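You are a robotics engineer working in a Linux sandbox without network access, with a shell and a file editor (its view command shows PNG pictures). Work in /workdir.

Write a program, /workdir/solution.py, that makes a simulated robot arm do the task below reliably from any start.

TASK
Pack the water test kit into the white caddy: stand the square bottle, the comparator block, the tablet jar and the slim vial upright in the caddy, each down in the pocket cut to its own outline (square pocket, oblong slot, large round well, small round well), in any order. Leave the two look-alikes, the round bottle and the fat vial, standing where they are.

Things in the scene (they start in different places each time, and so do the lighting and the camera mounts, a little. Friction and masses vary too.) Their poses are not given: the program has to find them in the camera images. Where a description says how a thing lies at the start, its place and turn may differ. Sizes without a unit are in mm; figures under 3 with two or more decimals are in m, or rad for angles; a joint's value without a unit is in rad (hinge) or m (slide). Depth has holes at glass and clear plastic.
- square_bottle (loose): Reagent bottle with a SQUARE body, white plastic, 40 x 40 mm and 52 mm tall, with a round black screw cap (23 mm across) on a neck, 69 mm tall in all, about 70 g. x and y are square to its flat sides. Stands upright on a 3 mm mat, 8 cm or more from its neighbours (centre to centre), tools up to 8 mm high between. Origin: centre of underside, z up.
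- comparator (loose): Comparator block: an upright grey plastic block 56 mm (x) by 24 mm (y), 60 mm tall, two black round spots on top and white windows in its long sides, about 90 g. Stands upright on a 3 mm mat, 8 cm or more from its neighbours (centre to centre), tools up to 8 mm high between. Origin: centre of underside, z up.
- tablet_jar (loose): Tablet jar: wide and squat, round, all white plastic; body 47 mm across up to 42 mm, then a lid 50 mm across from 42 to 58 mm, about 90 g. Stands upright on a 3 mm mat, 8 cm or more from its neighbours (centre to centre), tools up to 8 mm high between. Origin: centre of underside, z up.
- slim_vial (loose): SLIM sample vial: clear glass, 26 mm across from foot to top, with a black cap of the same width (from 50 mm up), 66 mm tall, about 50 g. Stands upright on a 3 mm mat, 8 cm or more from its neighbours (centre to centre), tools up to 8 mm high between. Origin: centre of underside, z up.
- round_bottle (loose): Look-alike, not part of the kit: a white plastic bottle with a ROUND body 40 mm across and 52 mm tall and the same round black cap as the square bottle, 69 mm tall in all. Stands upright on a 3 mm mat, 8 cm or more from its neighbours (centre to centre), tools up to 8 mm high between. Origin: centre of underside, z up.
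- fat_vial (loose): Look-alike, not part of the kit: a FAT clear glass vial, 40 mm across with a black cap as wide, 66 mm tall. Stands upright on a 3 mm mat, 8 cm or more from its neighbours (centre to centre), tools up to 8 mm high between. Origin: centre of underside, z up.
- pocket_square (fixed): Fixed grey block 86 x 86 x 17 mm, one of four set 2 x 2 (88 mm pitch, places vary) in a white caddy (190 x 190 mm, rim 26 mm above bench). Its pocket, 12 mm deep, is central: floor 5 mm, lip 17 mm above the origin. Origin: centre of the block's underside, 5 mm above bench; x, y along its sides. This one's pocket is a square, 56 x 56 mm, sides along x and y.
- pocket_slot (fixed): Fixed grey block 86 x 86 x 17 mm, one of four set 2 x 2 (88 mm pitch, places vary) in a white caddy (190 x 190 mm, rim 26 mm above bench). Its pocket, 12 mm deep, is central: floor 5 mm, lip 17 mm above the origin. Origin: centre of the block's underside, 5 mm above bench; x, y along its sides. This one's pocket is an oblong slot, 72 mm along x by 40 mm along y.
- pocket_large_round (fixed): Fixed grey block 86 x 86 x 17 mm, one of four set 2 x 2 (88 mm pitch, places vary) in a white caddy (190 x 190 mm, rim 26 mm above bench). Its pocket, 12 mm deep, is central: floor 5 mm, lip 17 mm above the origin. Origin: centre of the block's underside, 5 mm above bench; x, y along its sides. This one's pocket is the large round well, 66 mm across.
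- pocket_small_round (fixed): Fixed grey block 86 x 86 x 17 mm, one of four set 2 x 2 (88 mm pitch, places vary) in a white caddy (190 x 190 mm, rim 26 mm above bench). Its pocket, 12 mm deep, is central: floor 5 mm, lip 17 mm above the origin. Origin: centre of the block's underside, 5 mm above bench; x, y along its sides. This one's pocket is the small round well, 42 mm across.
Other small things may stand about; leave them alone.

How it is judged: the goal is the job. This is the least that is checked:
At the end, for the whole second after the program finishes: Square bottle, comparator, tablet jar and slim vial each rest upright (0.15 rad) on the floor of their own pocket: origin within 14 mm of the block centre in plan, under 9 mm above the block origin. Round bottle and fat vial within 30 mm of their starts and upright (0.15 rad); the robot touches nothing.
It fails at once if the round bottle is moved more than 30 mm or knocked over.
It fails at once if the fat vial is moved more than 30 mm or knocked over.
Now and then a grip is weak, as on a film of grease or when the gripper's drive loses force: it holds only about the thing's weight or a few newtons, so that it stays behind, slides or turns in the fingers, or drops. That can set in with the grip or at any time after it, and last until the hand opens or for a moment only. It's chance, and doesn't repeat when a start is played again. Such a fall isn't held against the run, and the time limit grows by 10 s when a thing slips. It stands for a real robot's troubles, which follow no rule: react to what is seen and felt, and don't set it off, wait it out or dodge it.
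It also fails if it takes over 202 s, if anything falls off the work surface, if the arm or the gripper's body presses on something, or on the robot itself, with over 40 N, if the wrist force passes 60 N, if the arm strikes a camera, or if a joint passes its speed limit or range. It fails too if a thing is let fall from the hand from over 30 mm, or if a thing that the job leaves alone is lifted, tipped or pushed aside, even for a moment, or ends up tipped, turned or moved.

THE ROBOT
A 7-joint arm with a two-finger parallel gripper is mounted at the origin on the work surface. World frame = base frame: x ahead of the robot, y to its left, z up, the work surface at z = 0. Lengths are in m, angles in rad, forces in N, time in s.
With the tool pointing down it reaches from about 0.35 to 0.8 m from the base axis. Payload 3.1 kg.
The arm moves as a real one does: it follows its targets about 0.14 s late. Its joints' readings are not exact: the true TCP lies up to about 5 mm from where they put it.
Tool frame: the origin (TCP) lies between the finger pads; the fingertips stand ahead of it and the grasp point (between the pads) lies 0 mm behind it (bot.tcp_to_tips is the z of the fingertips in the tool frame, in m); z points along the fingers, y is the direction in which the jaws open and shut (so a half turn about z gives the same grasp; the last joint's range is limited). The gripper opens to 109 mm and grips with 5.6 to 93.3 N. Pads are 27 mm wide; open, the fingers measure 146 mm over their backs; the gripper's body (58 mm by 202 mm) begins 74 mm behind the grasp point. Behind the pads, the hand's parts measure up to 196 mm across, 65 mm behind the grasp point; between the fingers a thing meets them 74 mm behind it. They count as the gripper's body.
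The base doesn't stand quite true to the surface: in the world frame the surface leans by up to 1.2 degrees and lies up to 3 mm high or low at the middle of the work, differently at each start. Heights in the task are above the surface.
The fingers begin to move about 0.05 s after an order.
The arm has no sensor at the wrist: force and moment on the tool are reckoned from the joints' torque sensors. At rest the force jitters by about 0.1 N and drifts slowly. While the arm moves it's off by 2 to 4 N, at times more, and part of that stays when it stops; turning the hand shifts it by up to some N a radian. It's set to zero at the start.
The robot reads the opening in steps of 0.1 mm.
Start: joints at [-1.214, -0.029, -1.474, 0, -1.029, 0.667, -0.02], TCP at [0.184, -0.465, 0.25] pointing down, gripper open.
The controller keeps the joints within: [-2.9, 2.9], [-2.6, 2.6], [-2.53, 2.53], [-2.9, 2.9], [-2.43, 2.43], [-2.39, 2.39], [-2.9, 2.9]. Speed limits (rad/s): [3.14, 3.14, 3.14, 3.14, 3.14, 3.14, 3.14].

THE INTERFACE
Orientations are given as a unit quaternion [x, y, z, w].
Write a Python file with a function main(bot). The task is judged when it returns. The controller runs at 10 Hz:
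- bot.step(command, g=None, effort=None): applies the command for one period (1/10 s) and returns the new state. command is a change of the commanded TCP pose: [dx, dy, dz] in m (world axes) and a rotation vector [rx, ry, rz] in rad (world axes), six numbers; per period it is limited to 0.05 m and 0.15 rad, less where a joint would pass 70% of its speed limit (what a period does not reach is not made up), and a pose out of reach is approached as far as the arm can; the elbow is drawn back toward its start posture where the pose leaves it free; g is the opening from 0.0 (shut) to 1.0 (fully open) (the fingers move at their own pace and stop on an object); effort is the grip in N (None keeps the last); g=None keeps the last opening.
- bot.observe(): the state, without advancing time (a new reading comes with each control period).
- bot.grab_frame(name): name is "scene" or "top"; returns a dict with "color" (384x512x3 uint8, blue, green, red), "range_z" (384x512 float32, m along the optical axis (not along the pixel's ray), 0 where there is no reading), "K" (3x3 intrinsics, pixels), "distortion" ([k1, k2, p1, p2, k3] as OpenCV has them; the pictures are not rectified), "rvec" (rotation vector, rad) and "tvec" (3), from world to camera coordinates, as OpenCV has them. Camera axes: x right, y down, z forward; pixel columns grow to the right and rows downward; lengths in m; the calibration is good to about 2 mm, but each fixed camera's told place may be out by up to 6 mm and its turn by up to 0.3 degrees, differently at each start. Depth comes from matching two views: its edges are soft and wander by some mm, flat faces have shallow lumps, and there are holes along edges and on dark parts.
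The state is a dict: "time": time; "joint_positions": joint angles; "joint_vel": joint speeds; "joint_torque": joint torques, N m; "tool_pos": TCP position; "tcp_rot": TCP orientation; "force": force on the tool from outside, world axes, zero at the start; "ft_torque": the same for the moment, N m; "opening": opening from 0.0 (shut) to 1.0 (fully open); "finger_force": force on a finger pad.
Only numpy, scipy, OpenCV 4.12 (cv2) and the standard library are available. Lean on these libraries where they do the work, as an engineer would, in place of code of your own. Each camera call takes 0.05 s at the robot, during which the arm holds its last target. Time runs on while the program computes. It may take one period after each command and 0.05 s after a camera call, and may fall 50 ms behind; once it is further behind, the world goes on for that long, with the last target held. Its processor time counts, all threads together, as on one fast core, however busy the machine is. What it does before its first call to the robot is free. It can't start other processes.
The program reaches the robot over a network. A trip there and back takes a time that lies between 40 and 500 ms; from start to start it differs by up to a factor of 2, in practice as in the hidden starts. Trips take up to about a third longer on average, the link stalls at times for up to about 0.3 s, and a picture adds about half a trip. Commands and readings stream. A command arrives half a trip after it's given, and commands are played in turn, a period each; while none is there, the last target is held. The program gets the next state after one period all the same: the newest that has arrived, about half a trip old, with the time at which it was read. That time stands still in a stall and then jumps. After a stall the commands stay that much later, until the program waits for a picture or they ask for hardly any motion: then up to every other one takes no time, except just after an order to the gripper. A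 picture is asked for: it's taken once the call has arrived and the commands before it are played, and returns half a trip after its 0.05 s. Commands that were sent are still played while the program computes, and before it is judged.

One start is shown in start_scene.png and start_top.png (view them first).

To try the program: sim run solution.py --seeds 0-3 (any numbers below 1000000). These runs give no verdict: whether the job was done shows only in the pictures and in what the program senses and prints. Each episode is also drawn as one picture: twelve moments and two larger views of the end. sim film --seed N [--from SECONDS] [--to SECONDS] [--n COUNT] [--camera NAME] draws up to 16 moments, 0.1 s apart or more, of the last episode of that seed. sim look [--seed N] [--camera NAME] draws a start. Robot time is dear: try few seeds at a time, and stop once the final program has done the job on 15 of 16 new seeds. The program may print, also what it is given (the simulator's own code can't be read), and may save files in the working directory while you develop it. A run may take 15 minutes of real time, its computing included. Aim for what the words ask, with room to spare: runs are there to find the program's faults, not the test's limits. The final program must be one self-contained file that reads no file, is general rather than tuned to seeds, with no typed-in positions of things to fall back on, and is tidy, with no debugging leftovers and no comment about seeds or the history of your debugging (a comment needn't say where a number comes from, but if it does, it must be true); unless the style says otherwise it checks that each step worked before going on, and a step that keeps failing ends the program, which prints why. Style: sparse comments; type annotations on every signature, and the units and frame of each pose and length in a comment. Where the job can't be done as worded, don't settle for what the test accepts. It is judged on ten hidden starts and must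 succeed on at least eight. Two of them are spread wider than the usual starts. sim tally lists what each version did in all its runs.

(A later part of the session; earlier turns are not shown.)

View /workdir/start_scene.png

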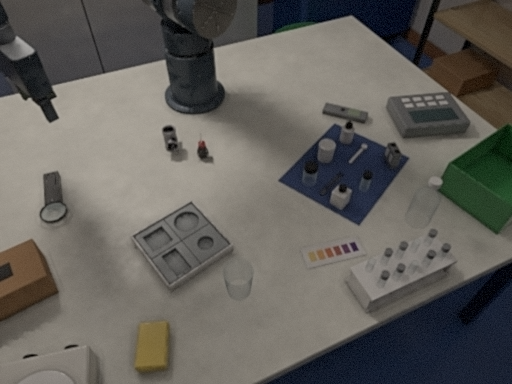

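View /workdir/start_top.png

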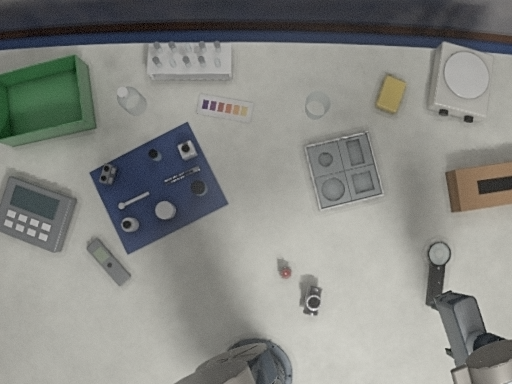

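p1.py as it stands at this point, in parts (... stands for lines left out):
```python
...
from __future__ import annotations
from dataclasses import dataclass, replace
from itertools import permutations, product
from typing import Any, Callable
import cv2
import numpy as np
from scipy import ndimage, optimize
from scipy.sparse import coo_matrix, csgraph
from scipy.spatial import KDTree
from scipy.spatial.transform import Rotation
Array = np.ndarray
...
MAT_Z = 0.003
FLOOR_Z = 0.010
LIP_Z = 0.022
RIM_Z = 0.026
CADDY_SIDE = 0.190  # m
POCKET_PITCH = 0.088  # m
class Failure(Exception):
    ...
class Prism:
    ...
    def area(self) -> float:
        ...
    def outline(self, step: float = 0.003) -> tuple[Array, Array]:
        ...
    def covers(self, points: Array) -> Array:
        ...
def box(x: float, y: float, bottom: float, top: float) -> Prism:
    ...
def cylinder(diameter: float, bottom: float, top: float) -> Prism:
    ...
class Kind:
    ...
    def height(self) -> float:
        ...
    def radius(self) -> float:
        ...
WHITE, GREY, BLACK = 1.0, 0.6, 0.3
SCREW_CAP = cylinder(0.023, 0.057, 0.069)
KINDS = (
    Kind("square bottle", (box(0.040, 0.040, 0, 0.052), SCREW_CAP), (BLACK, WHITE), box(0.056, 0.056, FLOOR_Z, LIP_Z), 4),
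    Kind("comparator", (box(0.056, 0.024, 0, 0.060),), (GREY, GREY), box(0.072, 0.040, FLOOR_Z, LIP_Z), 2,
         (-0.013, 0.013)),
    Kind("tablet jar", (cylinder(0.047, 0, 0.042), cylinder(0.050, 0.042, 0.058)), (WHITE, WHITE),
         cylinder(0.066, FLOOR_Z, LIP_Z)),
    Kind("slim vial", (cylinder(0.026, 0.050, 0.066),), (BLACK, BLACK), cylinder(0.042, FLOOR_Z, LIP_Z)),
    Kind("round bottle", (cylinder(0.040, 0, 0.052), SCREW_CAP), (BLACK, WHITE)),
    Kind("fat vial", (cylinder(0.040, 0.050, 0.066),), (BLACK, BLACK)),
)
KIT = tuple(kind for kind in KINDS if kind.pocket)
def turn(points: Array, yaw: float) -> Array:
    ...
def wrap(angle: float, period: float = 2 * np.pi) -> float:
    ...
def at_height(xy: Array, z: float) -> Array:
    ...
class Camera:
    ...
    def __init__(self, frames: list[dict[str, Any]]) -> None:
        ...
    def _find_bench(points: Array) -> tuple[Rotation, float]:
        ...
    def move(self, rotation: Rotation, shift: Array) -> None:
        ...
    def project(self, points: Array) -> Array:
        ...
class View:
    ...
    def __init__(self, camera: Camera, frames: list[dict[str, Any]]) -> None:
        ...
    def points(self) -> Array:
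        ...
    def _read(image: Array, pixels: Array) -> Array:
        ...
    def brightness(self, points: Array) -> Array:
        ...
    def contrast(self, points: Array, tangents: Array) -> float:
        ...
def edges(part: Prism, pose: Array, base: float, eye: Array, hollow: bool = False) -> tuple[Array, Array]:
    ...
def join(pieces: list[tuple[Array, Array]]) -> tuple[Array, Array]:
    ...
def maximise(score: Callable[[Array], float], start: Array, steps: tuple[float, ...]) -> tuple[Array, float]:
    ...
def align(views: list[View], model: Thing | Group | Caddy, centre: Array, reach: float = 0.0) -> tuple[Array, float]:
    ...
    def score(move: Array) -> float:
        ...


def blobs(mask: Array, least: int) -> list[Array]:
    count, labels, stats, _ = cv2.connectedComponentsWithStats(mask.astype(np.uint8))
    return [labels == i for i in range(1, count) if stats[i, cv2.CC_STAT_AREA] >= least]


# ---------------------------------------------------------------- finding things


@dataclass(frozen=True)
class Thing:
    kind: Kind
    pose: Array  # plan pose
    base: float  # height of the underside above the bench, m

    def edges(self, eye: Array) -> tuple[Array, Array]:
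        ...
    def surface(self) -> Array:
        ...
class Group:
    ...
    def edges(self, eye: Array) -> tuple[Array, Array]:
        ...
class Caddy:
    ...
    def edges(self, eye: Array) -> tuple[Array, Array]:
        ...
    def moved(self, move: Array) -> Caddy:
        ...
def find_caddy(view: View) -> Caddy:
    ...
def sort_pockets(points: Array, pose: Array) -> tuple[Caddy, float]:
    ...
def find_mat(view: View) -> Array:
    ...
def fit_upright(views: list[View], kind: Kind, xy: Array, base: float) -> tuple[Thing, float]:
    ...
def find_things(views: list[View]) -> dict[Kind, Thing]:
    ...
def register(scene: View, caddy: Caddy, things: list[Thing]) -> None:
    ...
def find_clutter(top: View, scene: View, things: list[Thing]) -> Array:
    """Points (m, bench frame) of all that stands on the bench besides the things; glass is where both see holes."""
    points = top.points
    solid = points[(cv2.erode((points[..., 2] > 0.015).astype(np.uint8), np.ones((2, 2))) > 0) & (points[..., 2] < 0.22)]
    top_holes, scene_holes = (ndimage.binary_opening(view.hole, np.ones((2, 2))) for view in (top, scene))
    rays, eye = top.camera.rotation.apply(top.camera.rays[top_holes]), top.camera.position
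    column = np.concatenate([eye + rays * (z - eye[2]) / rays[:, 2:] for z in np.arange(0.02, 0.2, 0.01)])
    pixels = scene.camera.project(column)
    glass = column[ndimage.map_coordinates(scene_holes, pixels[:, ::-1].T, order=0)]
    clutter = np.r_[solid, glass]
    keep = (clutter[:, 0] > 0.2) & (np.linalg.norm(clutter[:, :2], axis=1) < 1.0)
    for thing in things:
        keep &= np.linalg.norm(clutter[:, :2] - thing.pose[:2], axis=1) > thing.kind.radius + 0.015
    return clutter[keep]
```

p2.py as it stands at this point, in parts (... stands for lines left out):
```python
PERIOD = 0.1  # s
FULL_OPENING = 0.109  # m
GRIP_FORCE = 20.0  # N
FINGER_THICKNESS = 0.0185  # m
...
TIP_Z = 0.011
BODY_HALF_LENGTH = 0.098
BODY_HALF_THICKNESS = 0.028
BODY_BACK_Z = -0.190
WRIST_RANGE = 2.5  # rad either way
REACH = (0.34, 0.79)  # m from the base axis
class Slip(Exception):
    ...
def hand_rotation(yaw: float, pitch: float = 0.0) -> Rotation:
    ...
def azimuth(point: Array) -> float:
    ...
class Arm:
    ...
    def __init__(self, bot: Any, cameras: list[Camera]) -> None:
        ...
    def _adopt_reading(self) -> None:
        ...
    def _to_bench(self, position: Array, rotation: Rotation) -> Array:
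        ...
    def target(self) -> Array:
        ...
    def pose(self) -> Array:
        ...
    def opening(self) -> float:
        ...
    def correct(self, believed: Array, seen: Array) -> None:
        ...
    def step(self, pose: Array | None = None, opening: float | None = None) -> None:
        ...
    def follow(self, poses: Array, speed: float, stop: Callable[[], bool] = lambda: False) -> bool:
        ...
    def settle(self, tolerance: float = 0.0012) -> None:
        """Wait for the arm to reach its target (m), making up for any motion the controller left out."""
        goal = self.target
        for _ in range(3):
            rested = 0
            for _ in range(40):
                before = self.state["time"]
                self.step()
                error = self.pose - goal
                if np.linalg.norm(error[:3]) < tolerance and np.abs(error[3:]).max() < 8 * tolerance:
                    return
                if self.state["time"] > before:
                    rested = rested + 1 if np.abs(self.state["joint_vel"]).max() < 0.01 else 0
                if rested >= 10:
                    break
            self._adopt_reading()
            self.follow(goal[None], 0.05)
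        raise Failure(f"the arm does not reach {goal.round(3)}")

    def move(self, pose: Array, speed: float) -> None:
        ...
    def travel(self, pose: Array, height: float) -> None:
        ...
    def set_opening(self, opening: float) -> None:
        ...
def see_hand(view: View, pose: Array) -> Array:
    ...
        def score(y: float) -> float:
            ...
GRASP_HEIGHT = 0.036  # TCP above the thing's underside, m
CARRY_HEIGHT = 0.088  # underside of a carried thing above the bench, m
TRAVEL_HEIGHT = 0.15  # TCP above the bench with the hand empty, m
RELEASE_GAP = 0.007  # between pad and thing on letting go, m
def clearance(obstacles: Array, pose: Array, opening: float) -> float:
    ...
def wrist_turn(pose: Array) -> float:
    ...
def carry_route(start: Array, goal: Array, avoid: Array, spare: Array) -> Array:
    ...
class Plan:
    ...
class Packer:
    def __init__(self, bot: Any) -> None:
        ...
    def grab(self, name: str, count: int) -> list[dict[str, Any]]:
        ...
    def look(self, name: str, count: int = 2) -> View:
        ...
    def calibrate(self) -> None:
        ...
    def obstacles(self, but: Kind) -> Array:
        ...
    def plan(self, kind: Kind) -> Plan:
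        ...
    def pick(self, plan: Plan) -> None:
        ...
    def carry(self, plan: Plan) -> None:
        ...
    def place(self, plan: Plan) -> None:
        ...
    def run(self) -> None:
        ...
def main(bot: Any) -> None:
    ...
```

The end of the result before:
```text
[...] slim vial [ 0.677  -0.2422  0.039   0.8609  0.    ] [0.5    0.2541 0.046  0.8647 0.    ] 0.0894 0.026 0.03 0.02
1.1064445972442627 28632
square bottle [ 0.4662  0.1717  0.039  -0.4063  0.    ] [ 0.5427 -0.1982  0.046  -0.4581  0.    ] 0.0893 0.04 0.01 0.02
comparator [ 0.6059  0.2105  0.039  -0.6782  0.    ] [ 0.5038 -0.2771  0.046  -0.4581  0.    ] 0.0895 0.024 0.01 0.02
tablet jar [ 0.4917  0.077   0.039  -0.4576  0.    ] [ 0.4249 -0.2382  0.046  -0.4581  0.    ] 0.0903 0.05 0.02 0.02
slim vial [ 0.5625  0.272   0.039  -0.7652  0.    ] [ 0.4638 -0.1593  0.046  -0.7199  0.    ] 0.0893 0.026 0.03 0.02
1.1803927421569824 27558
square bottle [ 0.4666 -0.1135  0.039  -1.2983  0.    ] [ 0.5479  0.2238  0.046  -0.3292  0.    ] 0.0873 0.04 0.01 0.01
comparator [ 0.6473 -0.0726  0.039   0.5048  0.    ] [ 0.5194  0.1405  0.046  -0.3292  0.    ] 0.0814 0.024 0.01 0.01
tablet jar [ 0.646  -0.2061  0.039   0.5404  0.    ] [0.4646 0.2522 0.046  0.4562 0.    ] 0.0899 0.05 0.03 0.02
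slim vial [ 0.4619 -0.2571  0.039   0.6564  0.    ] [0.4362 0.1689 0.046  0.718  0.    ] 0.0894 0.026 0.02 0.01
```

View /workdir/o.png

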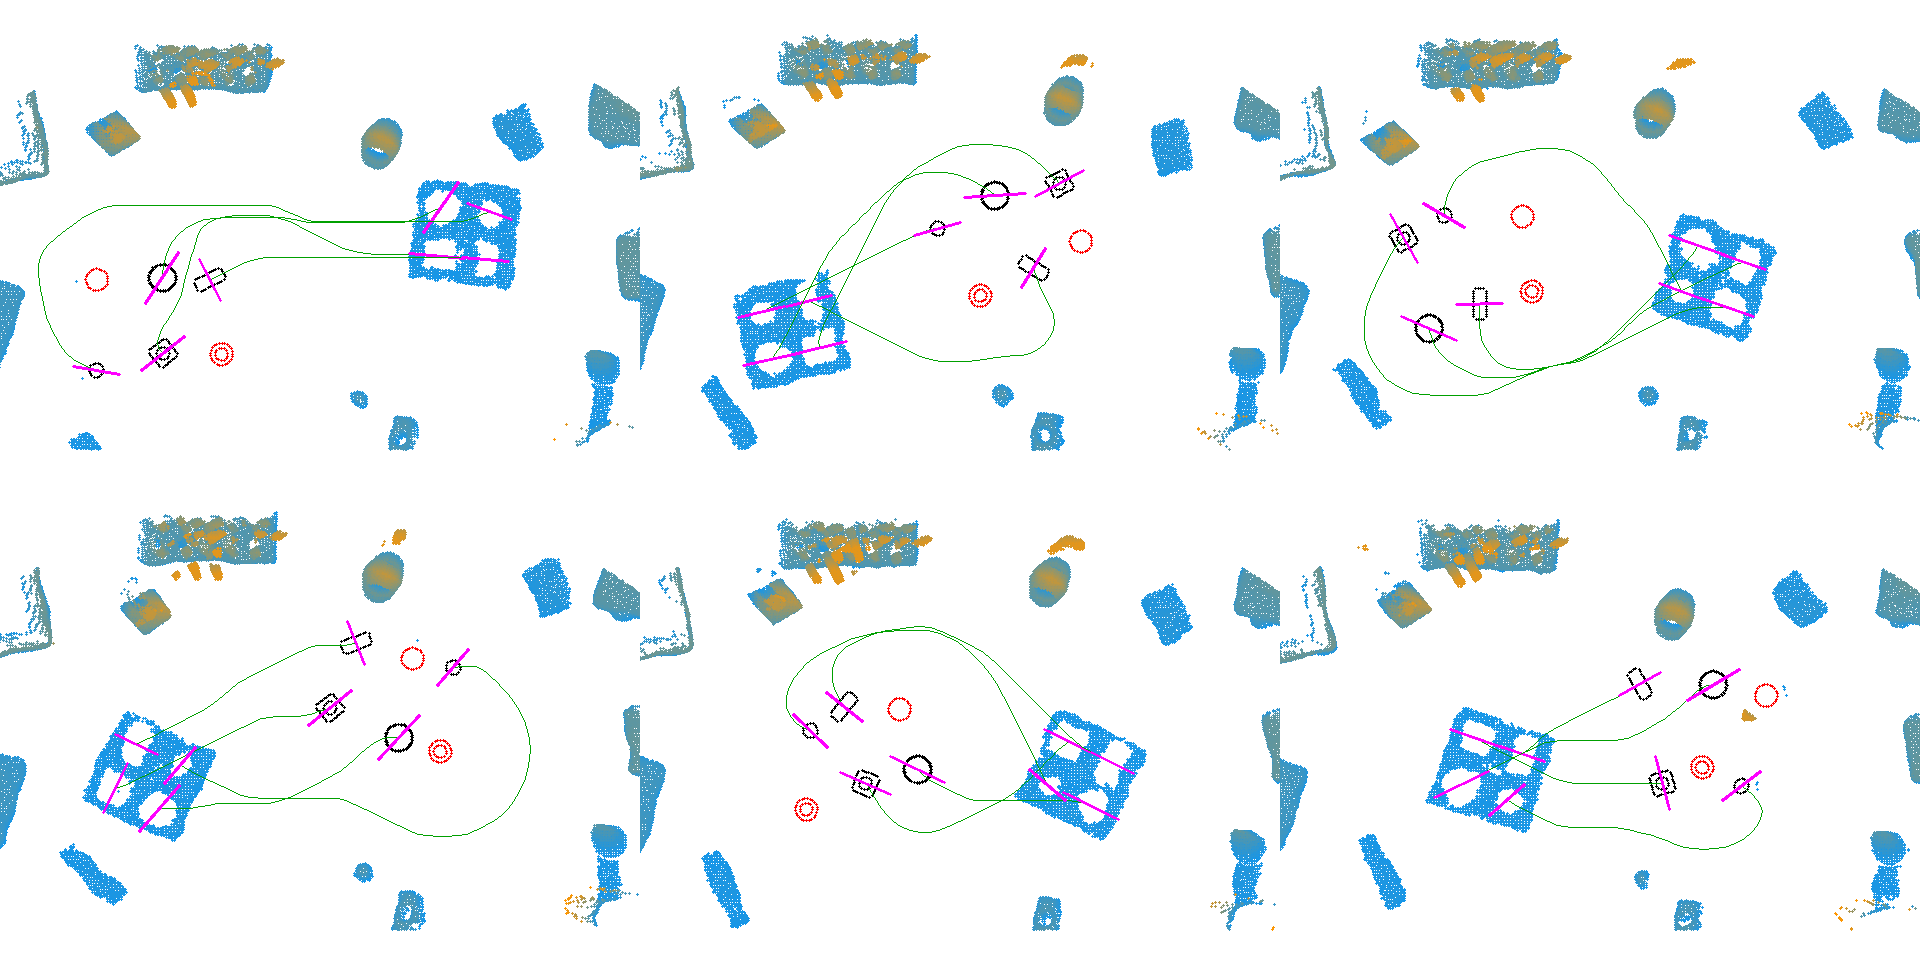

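```bash
cd /workdir; python3 - <<'E'
s=open('p1.py').read()
s=s.replace('''    clutter = np.r_[solid, glass]
''','''    glass = glass[np.unique((glass / 0.006).round(), axis=0, return_index=True)[1]]
    labels = clusters(glass, 0.014)
    clutter = np.r_[solid, glass[np.isin(labels, labels[glass[:, 2] < 0.025])]]
''')
s=s.replace('''

# ---------------------------------------------------------------- finding''','''

def clusters(points: Array, gap: float) -> Array:
    """A label for each point, shared by points linked in steps of less than `gap` (m)."""
    a, b = KDTree(points).query_pairs(gap, output_type="ndarray").T
    return csgraph.connected_components(coo_matrix((np.ones(len(a)), (a, b)), shape=(len(points),) * 2), False)[1]


# ---------------------------------------------------------------- finding''')
open('p1.py','w').write(s)
s=open('p2.py').read()
s=s.replace('''                error = self.pose - goal
                if np.linalg.norm(error[:3]) < tolerance and np.abs(error[3:]).max() < 8 * tolerance:
''','''                twist = (Rotation.from_quat(self.state["tcp_rot"]) * self.sent_rotation.inv()).magnitude()
                if max(np.linalg.norm(self.state["tool_pos"] - self.sent_position), twist / 6) < tolerance:
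''')
open('p2.py','w').write(s)
E
cat p1.py p2.py > sol.py; cat sol.py rec.py > dev.py; sim run dev.py --seeds 0-3
```

```text
seed 0: ran (52.19 s, 1.43 s of it while the program computed)
  peaks (forces smoothed over 0.04 s; joint_speed as a share of its limit): {'wrist_N': 40.66, 'joint_speed': 0.54}
  printed:
    log 782418091
    hand [-0.0078  0.0015  0.0047] [1. 2.] 1326 346
    hand [-0.0069  0.0065  0.0017] [6.  6.5] 1051 167
    12.95 slim vial [0.6024 0.0406 0.039  0.2725 0.    ] [0.4514 0.3604 0.046  0.2263 0.    ] 0.09025488068841435
    grip 0.02547917352349607 0.026 20.000068824738264
    touch True 0.00888968736077219 0.004310344827586209
    26.0417 tablet jar [ 0.6623 -0.0636  0.039   0.0711  0.    ] [0.3657 0.3407 0.046  0.2263 0.    ] 0.08999908043008774
    grip 0.049196489303346136 0.05 19.99916911125183
    touch True 0.0014570178365029968 -0.0010000000000000009
    42.5 comparator [ 0.5306 -0.1341  0.039   1.0249  0.    ] [0.4712 0.2747 0.046  0.2263 0.    ] 0.08782887656142076
    Stopped: the arm does not reach [ 0.531 -0.134  0.039  1.025  0.   ]
seed 1: stopped at 72.62 s: the arm or the gripper's body pressed on something with over 40 N (gripper body/arm wrist3 on tablet_jar_c1) (72.62 s, 1.59 s of it while the program computed)
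  peaks (forces smoothed over 0.04 s; joint_speed as a share of its limit): {'wrist_N': 41.39, 'joint_speed': 0.46}
  printed:
    log 782532315
    hand [0.0038 0.005  0.0088] [4.5 6. ] 1524 411
    hand [0.0084 0.0055 0.0053] [5. 6.] 1090 171
    12.7667 slim vial [ 0.3447  0.4066  0.039  -0.4004  0.    ] [ 0.6333 -0.3082  0.046  -0.3512  0.    ] 0.08953180138189815
    grip 0.02547917352349607 0.026 19.98263329267502
    touch True -0.0007094900816363298 -0.003896551724137949
    30.8083 square bottle [0.3757 0.2852 0.039  0.6603 0.    ] [ 0.5535 -0.2127  0.046  -0.0894  0.    ] 0.08921208829348541
    grip 0.039845090510148104 0.04 19.984423220157623
    touch True -0.00047213232103752306 -0.0029310344827586307
    48.475 tablet jar [0.5129 0.2864 0.039  0.7473 0.    ] [ 0.6412 -0.2206  0.046   0.696   0.    ] 0.08896787192849617
    grip 0.049196489303346136 0.05 20.000633597373962
    touch True -0.0005368905315291383 -0.003896551724137949
    65.1917 comparator [ 0.5095  0.2006  0.039  -1.103   0.    ] [ 0.5457 -0.3004  0.046  -0.0894  0.    ] 0.0870810553142072
seed 2: ran (92.09 s, 1.63 s of it while the program computed)
  peaks (forces smoothed over 0.04 s; joint_speed as a share of its limit): {'wrist_N': 22.14, 'joint_speed': 0.52}
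  printed:
    log 782469257
    hand [-0.0093  0.001   0.0086] [0.5 1.5] 1343 369
    hand [-0.0056  0.006   0.0072] [5.5 6.5] 1095 174
    13.7417 tablet jar [ 0.5494 -0.1439  0.039   0.7094  0.    ] [0.4204 0.2919 0.046  0.6027 0.    ] 0.08981664482337906
    grip 0.049196489303346136 0.05 19.998251795768738
    touch True 0.0006159359081195637 -0.0024482758620689507
    30.2417 square bottle [ 0.6035 -0.0184  0.039   0.6647  0.    ] [0.4583 0.3714 0.046  1.1263 0.    ] 0.08893640867255707
    grip 0.039845090510148104 0.04 19.957729876041412
    touch True 0.0007968781202810499 -0.002931034482758603
    46.7917 slim vial [ 0.6773 -0.2421  0.039   0.9167  0.    ] [0.4999 0.2541 0.046  0.3409 0.    ] 0.08845898160587745
    grip 0.02547917352349607 0.026 20.000685341656208
    touch True 0.000514233037367362 -0.00293103448275861
    67.0333 comparator [ 0.7214 -0.0656  0.039  -1.2015  0.    ] [ 0.5377  0.3335  0.046  -0.4445  0.    ] 0.08595039955372187
    grip 0.023852843298592063 0.024 19.922172725200653
    touch True 0.0006967764164161894 -0.002931034482758617
    square bottle [ 0.0023 -0.0009  0.0407]
    comparator [ 0.0025  0.0013 -0.0113]
    tablet jar [ 0.0024  0.0016 -0.3502]
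    slim vial [ 0.0031  0.001  -1.1223]
seed 3: stopped at 37.48 s: the arm or the gripper's body pressed on something with over 40 N (gripper body/arm wrist3 on tablet_jar_c1) (37.48 s, 1.48 s of it while the program computed)
  peaks (forces smoothed over 0.04 s; joint_speed as a share of its limit): {'wrist_N': 41.43, 'joint_speed': 0.35}
  printed:
    log 782402226
    hand [-0.0031 -0.006   0.0108] [-7. -5.] 1292 296
    hand [-0.0056 -0.002   0.0094] [-1.5 -2. ] 1167 196
    13.1083 tablet jar [ 0.4209  0.3105  0.039  -0.3984  0.    ] [ 0.5713 -0.1778  0.046  -0.3404  0.    ] 0.08981135113438728
    grip 0.049060961784604125 0.05 19.99986380338669
    touch True -0.0024162197618325595 -0.005827586206896544
    30.3083 comparator [0.4654 0.2185 0.039  0.0128 0.    ] [ 0.5419 -0.2608  0.046  -0.3404  0.    ] 0.08975939094267828
seed 0 drawn, picture: /workdir/pics/film_11_0.png
seed 1 drawn, picture: /workdir/pics/film_11_1.png
seed 2 drawn, picture: /workdir/pics/film_11_2.png
seed 3 drawn, picture: /workdir/pics/film_11_3.png
4 run
```

View /workdir/pics/film_11_3.png

View /workdir/pics/film_11_0.png

```bash
cd /workdir; ls data; cat > tr.py <<'E'
import pickle,sys,numpy as np
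np.set_printoptions(precision=4,suppress=True,linewidth=200)
d=pickle.load(open(f'data/r_{sys.argv[1]}.pkl','rb'))
for c,g,s in d['steps']:
    if float(sys.argv[2])<=s['time']<=float(sys.argv[3]): print('%.2f'%s['time'],(c[:3]*1000).round(1),g and round(g,2),s['tool_pos'],s['force'].round(1),round(s['opening']*109,1),round(s['finger_force'],1))
E
python3 tr.py 782418091 21 26.5;python3 tr.py 782418091 44 49
```

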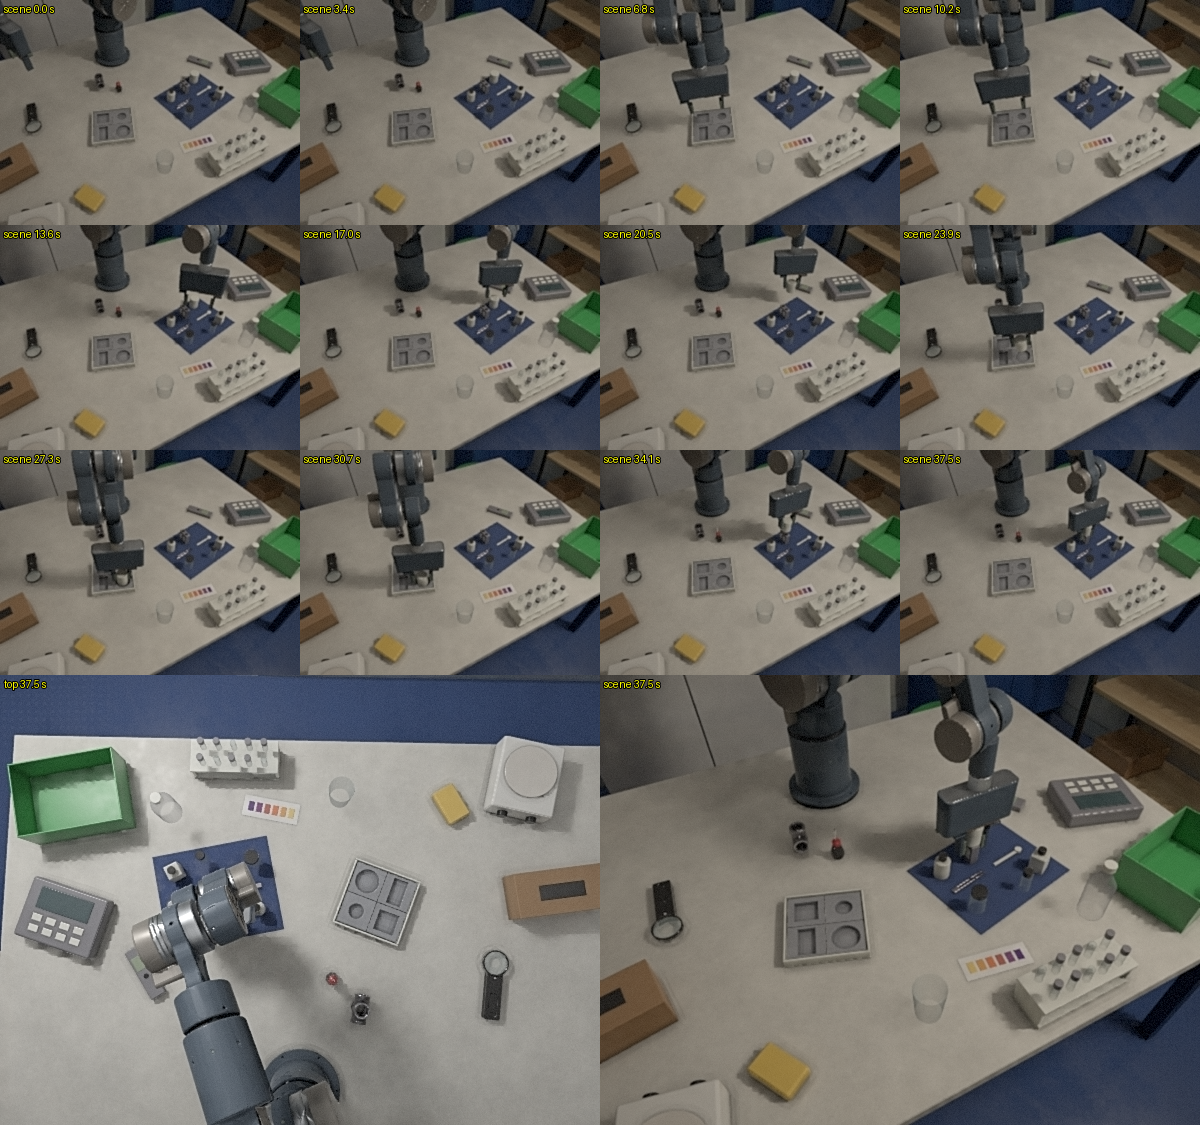

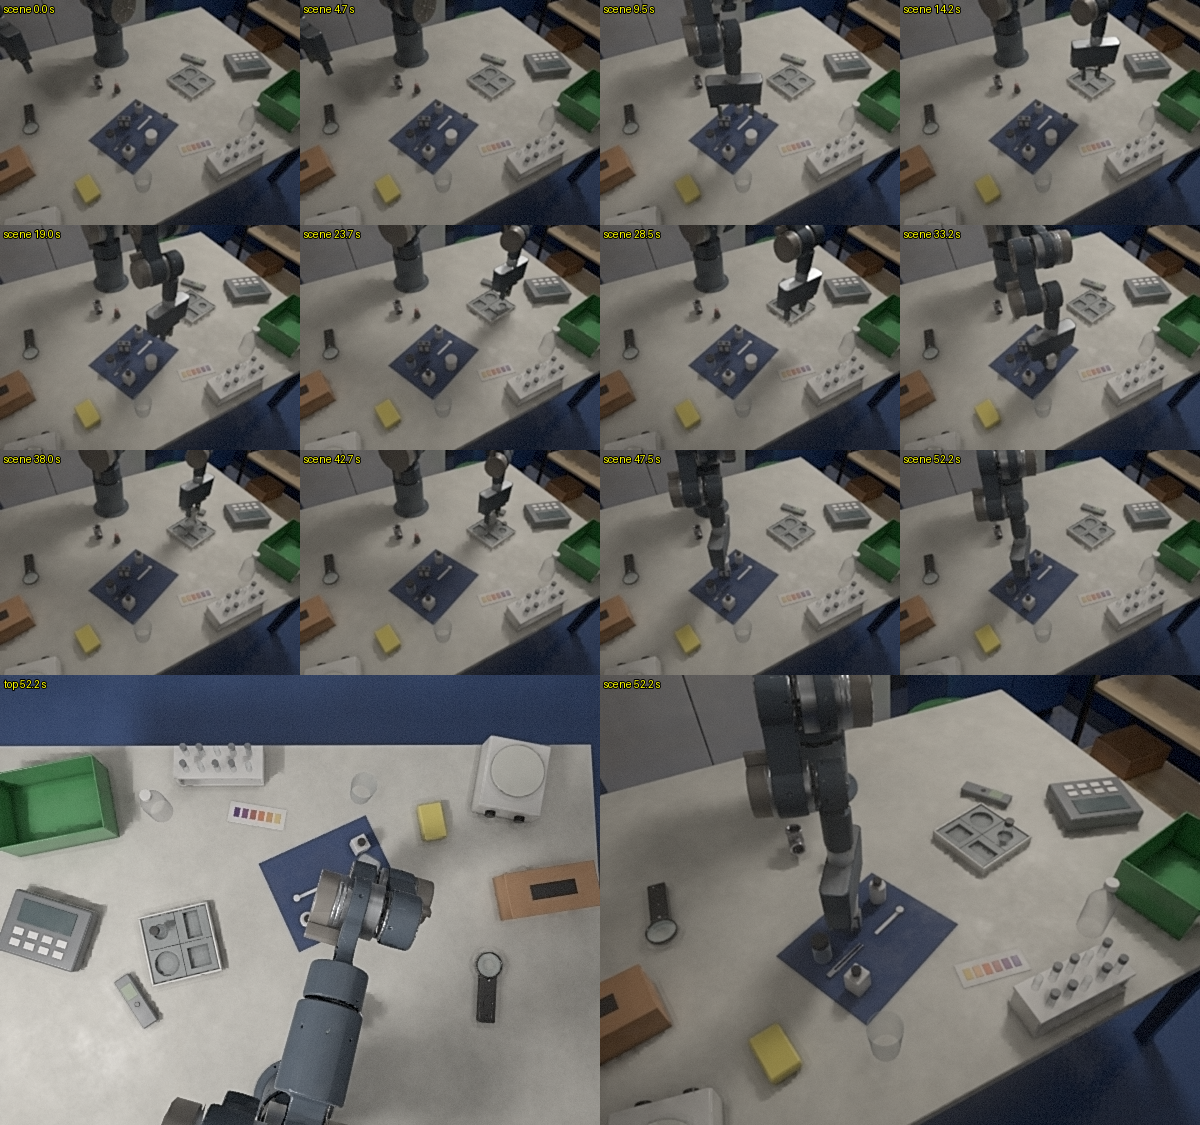

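```text
e1.pkl
f_1799217148632800527.pkl
f_1799217149010381107.pkl
f_1799217149055122149.pkl
f_1799217149204633236.pkl
f_1799217154466265670.pkl
f_1799217154529892675.pkl
r_782418091.pkl
r_782469257.pkl
21.07 [-3.   5.8  0. ] None [0.4723 0.2961 0.1361] [-6.1 -2.8 -0.8] 25.5 20.0
21.15 [-0.7  1.4  0. ] None [0.4658 0.3094 0.1363] [-6.1 -3.3 -0.8] 25.5 20.0
21.23 [-0.   0.  -2.4] None [0.459  0.3223 0.1363] [-6.5 -2.5 -0.2] 25.5 20.0
21.32 [-0.   0.1 -7.1] None [0.4514 0.337  0.1363] [-8.  -0.6 -1.4] 25.5 20.0
21.46 [-0.   0.1 -9.5] None [0.4435 0.3528 0.1361] [-7.9 -0.5 -2.9] 25.5 20.0
21.56 [-0.   0.1 -9.5] None [0.4417 0.3568 0.1357] [-6.3 -2.3 -3.4] 25.5 20.0
21.66 [-0.   0.1 -7.1] None [0.4419 0.3575 0.1349] [-6.1 -2.3 -3.1] 25.5 20.0
21.77 [-0.   0.  -2.4] None [0.4431 0.3583 0.1319] [-5.3 -1.6 -0.2] 25.5 20.0
21.86 [0. 0. 0.] None [0.4431 0.3583 0.1244] [-6.6 -4.  -0.8] 25.5 20.0
21.97 [0. 0. 0.] None [0.4415 0.3574 0.1126] [-8.3 -1.7 -2.6] 25.5 20.0
22.07 [0. 0. 0.] None [0.441  0.3574 0.1036] [-6.1 -3.1 -1.1] 25.5 20.0
22.15 [0. 0. 0.] None [0.4408 0.3575 0.0989] [-6.5 -2.8 -2.6] 25.5 20.0
22.15 [0. 0. 0.] None [0.4408 0.3575 0.0989] [-6.5 -2.8 -2.6] 25.5 20.0
22.34 [0. 0. 0.] None [0.4421 0.3587 0.0979] [-6.1 -2.4 -1.6] 25.5 20.0
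23.43 [-0.   0.  -2.2] None [0.4416 0.3586 0.0974] [-6.1 -3.2 -1.6] 25.5 20.0
23.52 [-0.   0.1 -4.4] None [0.4416 0.3586 0.0974] [-6.3 -3.1 -1.5] 25.5 20.0
23.62 [-0.   0.1 -4.4] None [0.4417 0.3586 0.0974] [-6.1 -3.5 -1.8] 25.5 20.0
23.73 [-0.   0.1 -4.4] None [0.4417 0.3587 0.0972] [-6.3 -3.9 -1.5] 25.5 20.0
23.81 [-0.   0.1 -4.4] None [0.4421 0.3591 0.096 ] [-6.1 -3.  -1. ] 25.5 20.0
23.89 [-0.   0.  -2.2] None [0.4421 0.3591 0.0925] [-6.2 -3.1 -2.2] 25.5 20.0
24.00 [-0.   0.  -0.9] None [0.4411 0.3585 0.0868] [-7.1 -3.4 -2.5] 25.5 20.0
24.06 [-0.   0.  -1.7] None [0.4411 0.3585 0.0841] [-5.9 -3.4 -3.4] 25.5 20.0
24.06 [-0.   0.  -1.7] None [0.4411 0.3585 0.0841] [-5.9 -3.4 -3.4] 25.5 20.0
24.32 [-0.   0.  -1.7] None [0.4413 0.3588 0.0762] [-6.4 -4.3 -0.6] 25.5 20.0
24.41 [-0.   0.  -1.7] None [0.4411 0.3586 0.0748] [-6.3 -4.2 -0.5] 25.5 20.0
24.50 [-0.   0.  -1.7] None [0.4415 0.3589 0.0747] [-7.3 -3.7 -0.8] 25.5 20.0
24.63 [-0.   0.  -1.7] None [0.4421 0.3594 0.0737] [-6.9 -2.2 -0.3] 25.5 20.0
24.72 [-0.   0.  -0.9] None [0.4417 0.3591 0.0719] [-8.3 -2.6 -0.8] 25.5 20.0
24.82 [-0.   0.  -0.2] None [0.4414 0.3589 0.0697] [-7.3 -2.3 -1.5] 25.5 20.0
24.93 [-0.   0.  -0.5] None [0.4415 0.359  0.068 ] [-7.3 -2.2 -1.5] 25.5 20.0
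25.01 [-0.   0.  -0.5] None [0.4416 0.3591 0.0667] [-6.6 -3.3 -1.5] 25.5 20.0
25.10 [-0.   0.  -0.5] None [0.4422 0.3595 0.0665] [-8.3 -4.5  9.4] 25.5 20.0
25.19 [ 0.  -0.   0.8] None [0.4426 0.3598 0.0665] [-8.6 -4.4 13.5] 25.5 20.0
25.29 [ 0.  -0.   1.5] None [0.443  0.3602 0.0665] [-9.3 -5.2 18. ] 25.5 20.0
25.38 [ 0.  -0.   1.5] None [0.4433 0.3603 0.0665] [-9.2 -5.2 20. ] 25.5 20.0
25.53 [ 0.  -0.   0.8] None [0.4436 0.3606 0.0664] [-9.8 -5.3 23.1] 25.5 20.0
25.62 [0. 0. 0.] 0.37 [0.4436 0.3606 0.0664] [-9.7 -5.5 23.1] 25.5 20.0
25.70 [0. 0. 0.] None [0.4436 0.3606 0.0664] [-9.7 -5.5 22.6] 25.5 20.0
25.78 [0. 0. 0.] None [0.4435 0.3605 0.0665] [-8.8 -4.6 17.6] 25.5 20.0
25.78 [0. 0. 0.] None [0.4435 0.3605 0.0665] [-8.8 -4.6 17.6] 25.5 20.0
26.04 [0. 0. 0.] None [0.4415 0.3592 0.0653] [-6.4 -2.6  1.6] 39.2 0.0
26.12 [0. 0. 0.] 0.68 [0.4419 0.3594 0.0657] [-5.8 -3.   0.2] 39.8 0.0
26.22 [ 0.  -0.   1.3] None [0.4409 0.3588 0.0651] [-7.3 -3.9 -1.6] 40.0 0.0
26.32 [ 0.  -0.1  5.4] None [0.4415 0.3591 0.0658] [-7.1 -3.5 -1.6] 40.0 0.0
26.43 [ 0.  -0.2 11.9] None [0.4413 0.359  0.0658] [-7.2 -3.9 -1.9] 40.0 0.0
44.02 [ 13.4 -13.   -0.1] None [0.3564 0.3378 0.1597] [-6.2 -4.3 -1. ] 49.2 20.0
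44.12 [ 18.3 -19.5  -0.1] None [0.356  0.3371 0.1601] [-6.4 -4.3 -2.2] 49.2 20.0
44.19 [ 21.1 -25.3  -0.2] None [0.3568 0.3362 0.1603] [-6.7 -2.  -2.7] 49.2 20.0
44.27 [ 21.4 -29.4  -0.2] None [0.3592 0.3342 0.1608] [-8.  -2.7 -2.1] 49.2 20.0
44.40 [ 19.5 -31.8  -0.2] None [0.3696 0.3246 0.1617] [-8.1 -2.  -1.3] 49.2 20.0
44.48 [ 17.2 -33.1  -0.2] None [0.3792 0.315  0.1615] [-8.2 -1.1 -2.3] 49.2 20.0
44.62 [ 14.9 -34.2  -0.2] None [0.4067 0.2854 0.1612] [-7.1 -3.7 -2.2] 49.2 20.0
44.72 [ 12.2 -35.3  -0.2] None [0.4261 0.2612 0.161 ] [-6.  -2.9 -2.1] 49.2 20.0
44.80 [  9.8 -36.   -0.2] None [0.4436 0.2364 0.1607] [-7.  -3.4 -1.2] 49.2 20.0
44.90 [  7.3 -36.6  -0.3] None [0.4629 0.2044 0.1604] [-6.  -2.6 -1.3] 49.2 20.0
45.00 [  4.4 -37.1  -0.3] None [0.4799 0.1711 0.1601] [-7.6 -4.3 -1.2] 49.2 20.0
45.12 [  2.  -36.3  -0.3] None [0.4967 0.1309 0.1597] [-5.3 -5.6 -2.2] 49.2 20.0
45.22 [ -0.3 -32.9  -0.2] None [0.5082 0.0954 0.1594] [-6.6 -5.5 -1.4] 49.2 20.0
45.30 [ -1.8 -26.7  -0.2] None [0.5159 0.0654 0.1592] [-7.  -4.9 -1.6] 49.2 20.0
45.42 [ -2.1 -18.6  -0.1] None [0.5241 0.0196 0.1588] [-5.7 -5.6 -3.2] 49.2 20.0
45.52 [ -1.4 -10.5  -0.1] None [ 0.5277 -0.017   0.1584] [-5.8 -5.2 -2. ] 49.2 20.0
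45.56 [-0.6 -4.4 -0. ] None [ 0.5283 -0.0291  0.1583] [-7.3 -6.5 -0.4] 49.2 20.0
45.67 [-0.1 -1.  -0. ] None [ 0.5285 -0.0656  0.1579] [-6.3 -6.7 -2.1] 49.2 20.0
45.77 [-0.   0.  -1.2] None [ 0.5268 -0.0939  0.1576] [-7.2 -7.6 -1.3] 49.2 20.0
45.92 [-0.   0.1 -5. ] None [ 0.5234 -0.123   0.1573] [-6.4 -7.5 -3. ] 49.2 20.0
46.02 [ -0.    0.1 -10. ] None [ 0.5223 -0.1316  0.1572] [-7.3 -6.9 -2.1] 49.2 20.0
46.12 [ -0.    0.2 -12.5] None [ 0.5224 -0.1344  0.1574] [-6.7 -7.6 -1. ] 49.2 20.0
46.22 [ -0.    0.1 -10. ] None [ 0.5229 -0.1346  0.1576] [-6.4 -7.6 -1.1] 49.2 20.0
46.24 [-0.   0.1 -5. ] None [ 0.523  -0.1345  0.1575] [-6.8 -7.1 -1.2] 49.2 20.0
46.37 [-0.   0.  -1.2] None [ 0.5247 -0.1351  0.1541] [-6.4 -7.1 -0.4] 49.2 20.0
46.52 [0. 0. 0.] None [ 0.5235 -0.1348  0.1384] [-6.6 -7.2 -1. ] 49.2 20.0
46.61 [0. 0. 0.] None [ 0.5221 -0.1343  0.1267] [-6.4 -6.5 -1.9] 49.2 20.0
46.73 [0. 0. 0.] None [ 0.5214 -0.134   0.1164] [-7.  -7.  -3.6] 49.2 20.0
46.77 [0. 0. 0.] None [ 0.5218 -0.1341  0.1144] [-5.7 -7.1 -2.5] 49.2 20.0
46.88 [0. 0. 0.] None [ 0.5229 -0.1344  0.1134] [-5.4 -6.5 -1.5] 49.2 20.0
46.99 [-0.   0.  -2.4] None [ 0.5238 -0.1347  0.1137] [-5.9 -6.6 -1.6] 49.2 20.0
47.04 [-0.   0.1 -7.1] None [ 0.5236 -0.1346  0.1135] [-6.2 -6.1 -1.9] 49.2 20.0
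47.22 [-0.   0.1 -9.4] None [ 0.5236 -0.1346  0.1134] [-6.3 -5.7 -1.8] 49.2 20.0
47.30 [-0.   0.1 -9.4] None [ 0.5236 -0.1345  0.1133] [-6.8 -5.7 -1.3] 49.2 20.0
47.42 [-0.   0.1 -9.4] None [ 0.5241 -0.1347  0.1113] [-5.9 -6.5 -0.9] 49.2 20.0
47.48 [-0.   0.1 -9.4] None [ 0.5243 -0.1347  0.1083] [-6.3 -8.4 -1.6] 49.2 20.0
47.62 [-0.   0.1 -9.4] None [ 0.5272 -0.1359  0.1043] [-10.9  -9.2  39.7] 49.2 19.7
47.71 [-0.   0.1 -7.1] None [ 0.529  -0.1361  0.0977] [-10.3  -6.6  23.8] 48.7 10.8
47.83 [-0.   0.  -2.4] None [ 0.5211 -0.1333  0.0792] [-7.6 -5.7 -1.9] 48.1 0.0
47.92 [0. 0. 0.] None [ 0.5234 -0.1338  0.0709] [-4.5 -6.5 -0.9] 48.0 0.2
48.02 [0. 0. 0.] None [ 0.5238 -0.1338  0.0621] [-4.8 -7.8 -0.4] 48.0 0.0
48.12 [0. 0. 0.] None [ 0.5227 -0.1334  0.0533] [-8.6 -7.6 -1.2] 48.0 0.0
48.23 [0. 0. 0.] None [ 0.5225 -0.1331  0.049 ] [-9.3 -5.5  4.6] 48.0 0.0
48.33 [0. 0. 0.] None [ 0.5233 -0.1333  0.049 ] [-10.6  -6.7  14.3] 48.0 0.0
48.42 [0. 0. 0.] None [ 0.5236 -0.1335  0.0491] [-9.7 -6.4 13.6] 48.0 0.0
48.49 [0. 0. 0.] None [ 0.5236 -0.1334  0.0491] [-9.2 -6.6 13.8] 48.0 0.0
48.62 [0. 0. 0.] None [ 0.5235 -0.1334  0.0491] [-9.6 -6.7 13.9] 48.0 0.0
48.68 [0. 0. 0.] None [ 0.5236 -0.1335  0.0491] [-9.2 -6.2 13.6] 48.0 0.0
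48.82 [0. 0. 0.] None [ 0.5236 -0.1335  0.0491] [-9.2 -6.1 14.1] 48.0 0.0
48.92 [0. 0. 0.] None [ 0.5236 -0.1335  0.0491] [-9.3 -5.9 14.3] 48.0 0.0
49.00 [0. 0. 0.] None [ 0.5237 -0.1335  0.0491] [-9.2 -5.9 14.3] 48.0 0.0
```

```bash
cd /workdir; cat > ih.py <<'E'
import pickle,cv2,numpy as np,sys
A=[]
for tag in sys.argv[1:]:
  d=pickle.load(open(f'data/r_{tag}.pkl','rb'));seen=set()
  for n,i,s,f in d['frames']:
    if n!='scene' or s['finger_force']<1 or i in seen: continue
    seen.add(i)
    c=f['color']
    uv=cv2.projectPoints(s['tool_pos'][None],f['rvec'],f['tvec'],f['K'],f['distortion'])[0].ravel()
    z=f['range_z'];z0=(cv2.Rodrigues(f['rvec'])[0]@s['tool_pos']+f['tvec'])[2]
    H=cv2.applyColorMap(np.clip((z-z0+.06)/.2*255,0,255).astype('u1'),cv2.COLORMAP_TURBO);H[z==0]=0
    A.append(np.vstack([cv2.resize(cv2.getRectSubPix(I,(52,52),(round(uv[0])+.5,round(uv[1])+.5+5)),None,fx=6,fy=6,interpolation=cv2.INTER_CUBIC if I is not H else 0) for I in (cv2.convertScaleAbs(c,alpha=1.4),H)]))
while len(A)%6: A.append(A[0]*0)
cv2.imwrite('o.png',np.vstack([np.hstack(A[i:i+6]) for i in range(0,len(A),6)]))
E
python3 ih.py 782418091 782469257
```

View /workdir/o.png

```bash
cd /workdir; python3 tr.py 782418091 15 21.1
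```

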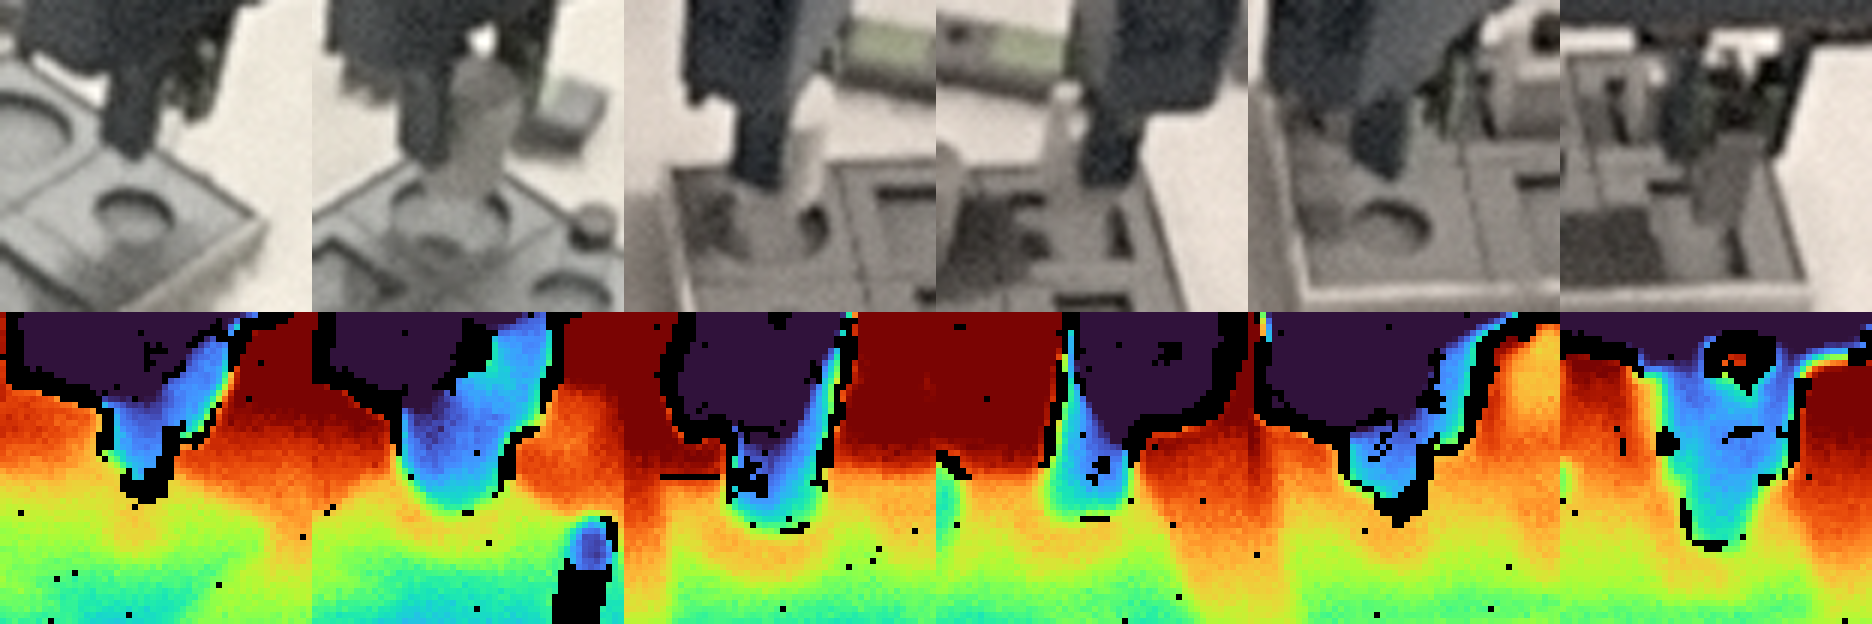

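```text
15.06 [ -0.    0.2 -12.5] None [0.5925 0.04   0.1571] [-7.5 -3.3 -0.8] 50.0 0.0
15.14 [ -0.    0.1 -10. ] None [0.5933 0.0401 0.1577] [-8.1 -3.  -0.3] 50.0 0.0
15.22 [-0.   0.1 -5. ] None [0.594  0.0401 0.157 ] [-8.  -3.6  0.7] 50.0 0.0
15.37 [-0.   0.  -1.2] None [0.5953 0.0402 0.1472] [-6.9 -3.5 -0.9] 50.0 0.0
15.47 [0. 0. 0.] None [0.5935 0.0401 0.1341] [-7.8 -2.7 -1.4] 50.0 0.0
15.57 [0. 0. 0.] None [0.5922 0.04   0.1224] [-5.6 -3.9 -1.9] 50.0 0.0
15.62 [0. 0. 0.] None [0.592  0.04   0.1184] [-5.  -3.2 -0.9] 50.0 0.0
15.76 [0. 0. 0.] None [0.5933 0.0402 0.1146] [-5.  -1.9 -1.4] 50.0 0.0
15.85 [-0.   0.  -2.4] None [0.5944 0.0402 0.115 ] [-7.1 -2.5 -0.7] 50.0 0.0
15.96 [-0.   0.1 -7.1] None [0.5942 0.0402 0.1147] [-7.1 -1.8 -1.2] 50.0 0.0
16.04 [-0.   0.1 -9.4] None [0.5943 0.0403 0.1147] [-6.7 -2.1 -1.1] 50.0 0.0
16.14 [-0.   0.1 -9.4] None [0.5944 0.0404 0.1147] [-6.9 -1.7 -1. ] 50.0 0.0
16.25 [-0.   0.1 -9.4] None [0.5946 0.0404 0.1137] [-7.3 -2.4  0.6] 50.0 0.0
16.35 [-0.   0.1 -9.4] None [0.5952 0.0404 0.1091] [-8.6 -3.7  1. ] 50.0 0.0
16.40 [-0.   0.1 -9.4] None [0.5948 0.0403 0.1049] [-7.2 -3.5 -1. ] 50.0 0.0
16.56 [-0.   0.1 -7.1] None [0.5931 0.0403 0.0888] [-6.4 -3.  -1. ] 50.0 0.0
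16.64 [-0.   0.  -2.4] None [0.5933 0.0404 0.0811] [-7.9 -1.6 -1.2] 50.0 0.0
16.72 [0. 0. 0.] None [0.5936 0.0403 0.0744] [-7.3 -2.5 -2.1] 50.0 0.0
16.86 [0. 0. 0.] None [0.5938 0.0406 0.0614] [-6.1 -2.6 -0.5] 50.0 0.0
16.97 [0. 0. 0.] None [0.593  0.0408 0.0526] [-7.3 -4.1 -1.9] 50.0 0.0
17.04 [0. 0. 0.] None [0.5925 0.041  0.0491] [-7.1 -2.8  0.1] 50.0 0.0
17.17 [0. 0. 0.] None [0.5937 0.0412 0.0485] [-6.9 -3.  -0.3] 50.0 0.0
17.27 [0. 0. 0.] 0.0 [0.5942 0.0412 0.0486] [-6.5 -3.2 -1.1] 50.0 0.0
17.36 [0. 0. 0.] None [0.5939 0.0412 0.0484] [-7.1 -3.5 -1.2] 50.0 0.0
17.39 [0. 0. 0.] None [0.5941 0.0412 0.0485] [-6.3 -4.1 -0.9] 50.0 0.0
17.57 [0. 0. 0.] None [0.594  0.0412 0.0484] [-7.4 -4.6 -2.5] 45.7 0.0
17.64 [0. 0. 0.] None [0.5943 0.0412 0.0486] [-7.4 -4.7 -2.5] 32.9 0.0
17.76 [0. 0. 0.] None [0.5943 0.0412 0.0486] [-7.9 -4.1 -1.2] 25.5 20.0
17.87 [0. 0. 0.] None [0.5943 0.0412 0.0486] [-7.7 -4.1 -1.3] 25.5 20.0
17.97 [0. 0. 0.] None [0.5943 0.0412 0.0486] [-7.4 -4.2 -0.5] 25.5 20.0
18.05 [ 0.  -0.   2.7] None [0.5943 0.0412 0.0486] [-7.1 -4.1  0.5] 25.5 20.0
18.13 [ 0.  -0.1  8. ] None [0.5942 0.0412 0.0486] [-7.  -4.   1.2] 25.5 20.0
18.23 [ 0.  -0.1 10.6] None [0.5942 0.0412 0.0486] [-7.  -4.2  1.6] 25.5 20.0
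18.30 [ 0.  -0.1 10.6] None [0.5942 0.0412 0.0486] [-6.6 -4.2  2. ] 25.5 20.0
18.38 [ 0.  -0.1 10.6] None [0.5941 0.0412 0.0486] [-6.6 -4.   1.5] 25.5 20.0
18.55 [ 0.  -0.1 10.6] None [0.59   0.0411 0.0507] [-7.8 -2.9 -2.9] 25.5 20.0
18.62 [ 0.  -0.1 10.6] None [0.5906 0.0412 0.0575] [-8.4 -1.5 -4.1] 25.5 20.0
18.75 [ 0.  -0.1 10.6] None [0.595  0.0414 0.0727] [-6.4 -3.2 -2.1] 25.5 20.0
18.85 [ 0.  -0.1  8. ] None [0.594  0.0414 0.0827] [-6.1 -4.5 -2.1] 25.5 20.0
18.97 [ 0.  -0.   2.7] None [0.5938 0.0414 0.0947] [-6.2 -3.6 -1.6] 25.5 20.0
19.07 [-0.1  1.4  0. ] None [0.594  0.0412 0.1054] [-6.6 -3.9 -1.7] 25.5 20.0
19.12 [-0.9  6.5  0. ] None [0.594  0.041  0.1115] [-6.8 -2.5 -1.4] 25.5 20.0
19.21 [-3.2 12.7  0.1] None [0.5941 0.0407 0.1202] [-6.1 -2.1 -1.7] 25.5 20.0
19.37 [-6.5 16.8  0.1] None [0.5951 0.0403 0.132 ] [-8.  -4.5 -2.4] 25.5 20.0
19.46 [-8.3 17.8  0.1] None [0.5944 0.0403 0.1332] [-6.5 -3.2 -1.6] 25.5 20.0
19.52 [-8.7 17.6  0.1] None [0.5934 0.0408 0.1326] [-6.2 -4.2 -2. ] 25.5 20.0
19.66 [-8.9 17.5  0.1] None [0.5917 0.0506 0.1331] [-7.3 -3.  -0.7] 25.5 20.0
19.76 [-8.9 17.5  0.1] None [0.5874 0.065  0.1332] [-6.  -4.3 -2. ] 25.5 20.0
19.87 [-8.9 17.5  0.1] None [0.5797 0.0841 0.1335] [-6.8 -3.1 -2.4] 25.5 20.0
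19.93 [-8.9 17.5  0.1] None [0.5743 0.0961 0.1339] [-7.1 -2.6 -1.8] 25.5 20.0
20.07 [-8.9 17.5  0.1] None [0.562  0.1211 0.1345] [-5.7 -1.8 -1.8] 25.5 20.0
20.14 [-8.9 17.5  0.1] None [0.5561 0.1328 0.1346] [-6.3 -2.4 -2.1] 25.5 20.0
20.27 [-8.9 17.5  0.1] None [0.545  0.1547 0.1349] [-6.3 -3.7 -2.1] 25.5 20.0
20.37 [-8.9 17.5  0.1] None [0.5362 0.1722 0.1351] [-7.5 -4.9 -0.5] 25.5 20.0
20.46 [-8.9 17.5  0.1] None [0.528  0.1883 0.1352] [-6.5 -2.9 -2.2] 25.5 20.0
20.56 [-8.9 17.5  0.1] None [0.5191 0.2058 0.1354] [-5.9 -3.1 -1.3] 25.5 20.0
20.62 [-8.9 17.5  0.1] None [0.5132 0.2175 0.1355] [-6.  -3.2 -2.5] 25.5 20.0
20.73 [-8.9 17.5  0.1] None [0.5035 0.2365 0.1356] [-7.  -2.7  0.6] 25.5 20.0
20.86 [-8.2 16.1  0.1] None [0.4923 0.2585 0.1358] [-6.6 -3.7 -1.6] 25.5 20.0
20.97 [-5.9 11.7  0.1] None [0.482  0.2771 0.1358] [-6.7 -3.2 -0.9] 25.5 20.0
21.07 [-3.   5.8  0. ] None [0.4723 0.2961 0.1361] [-6.1 -2.8 -0.8] 25.5 20.0
```

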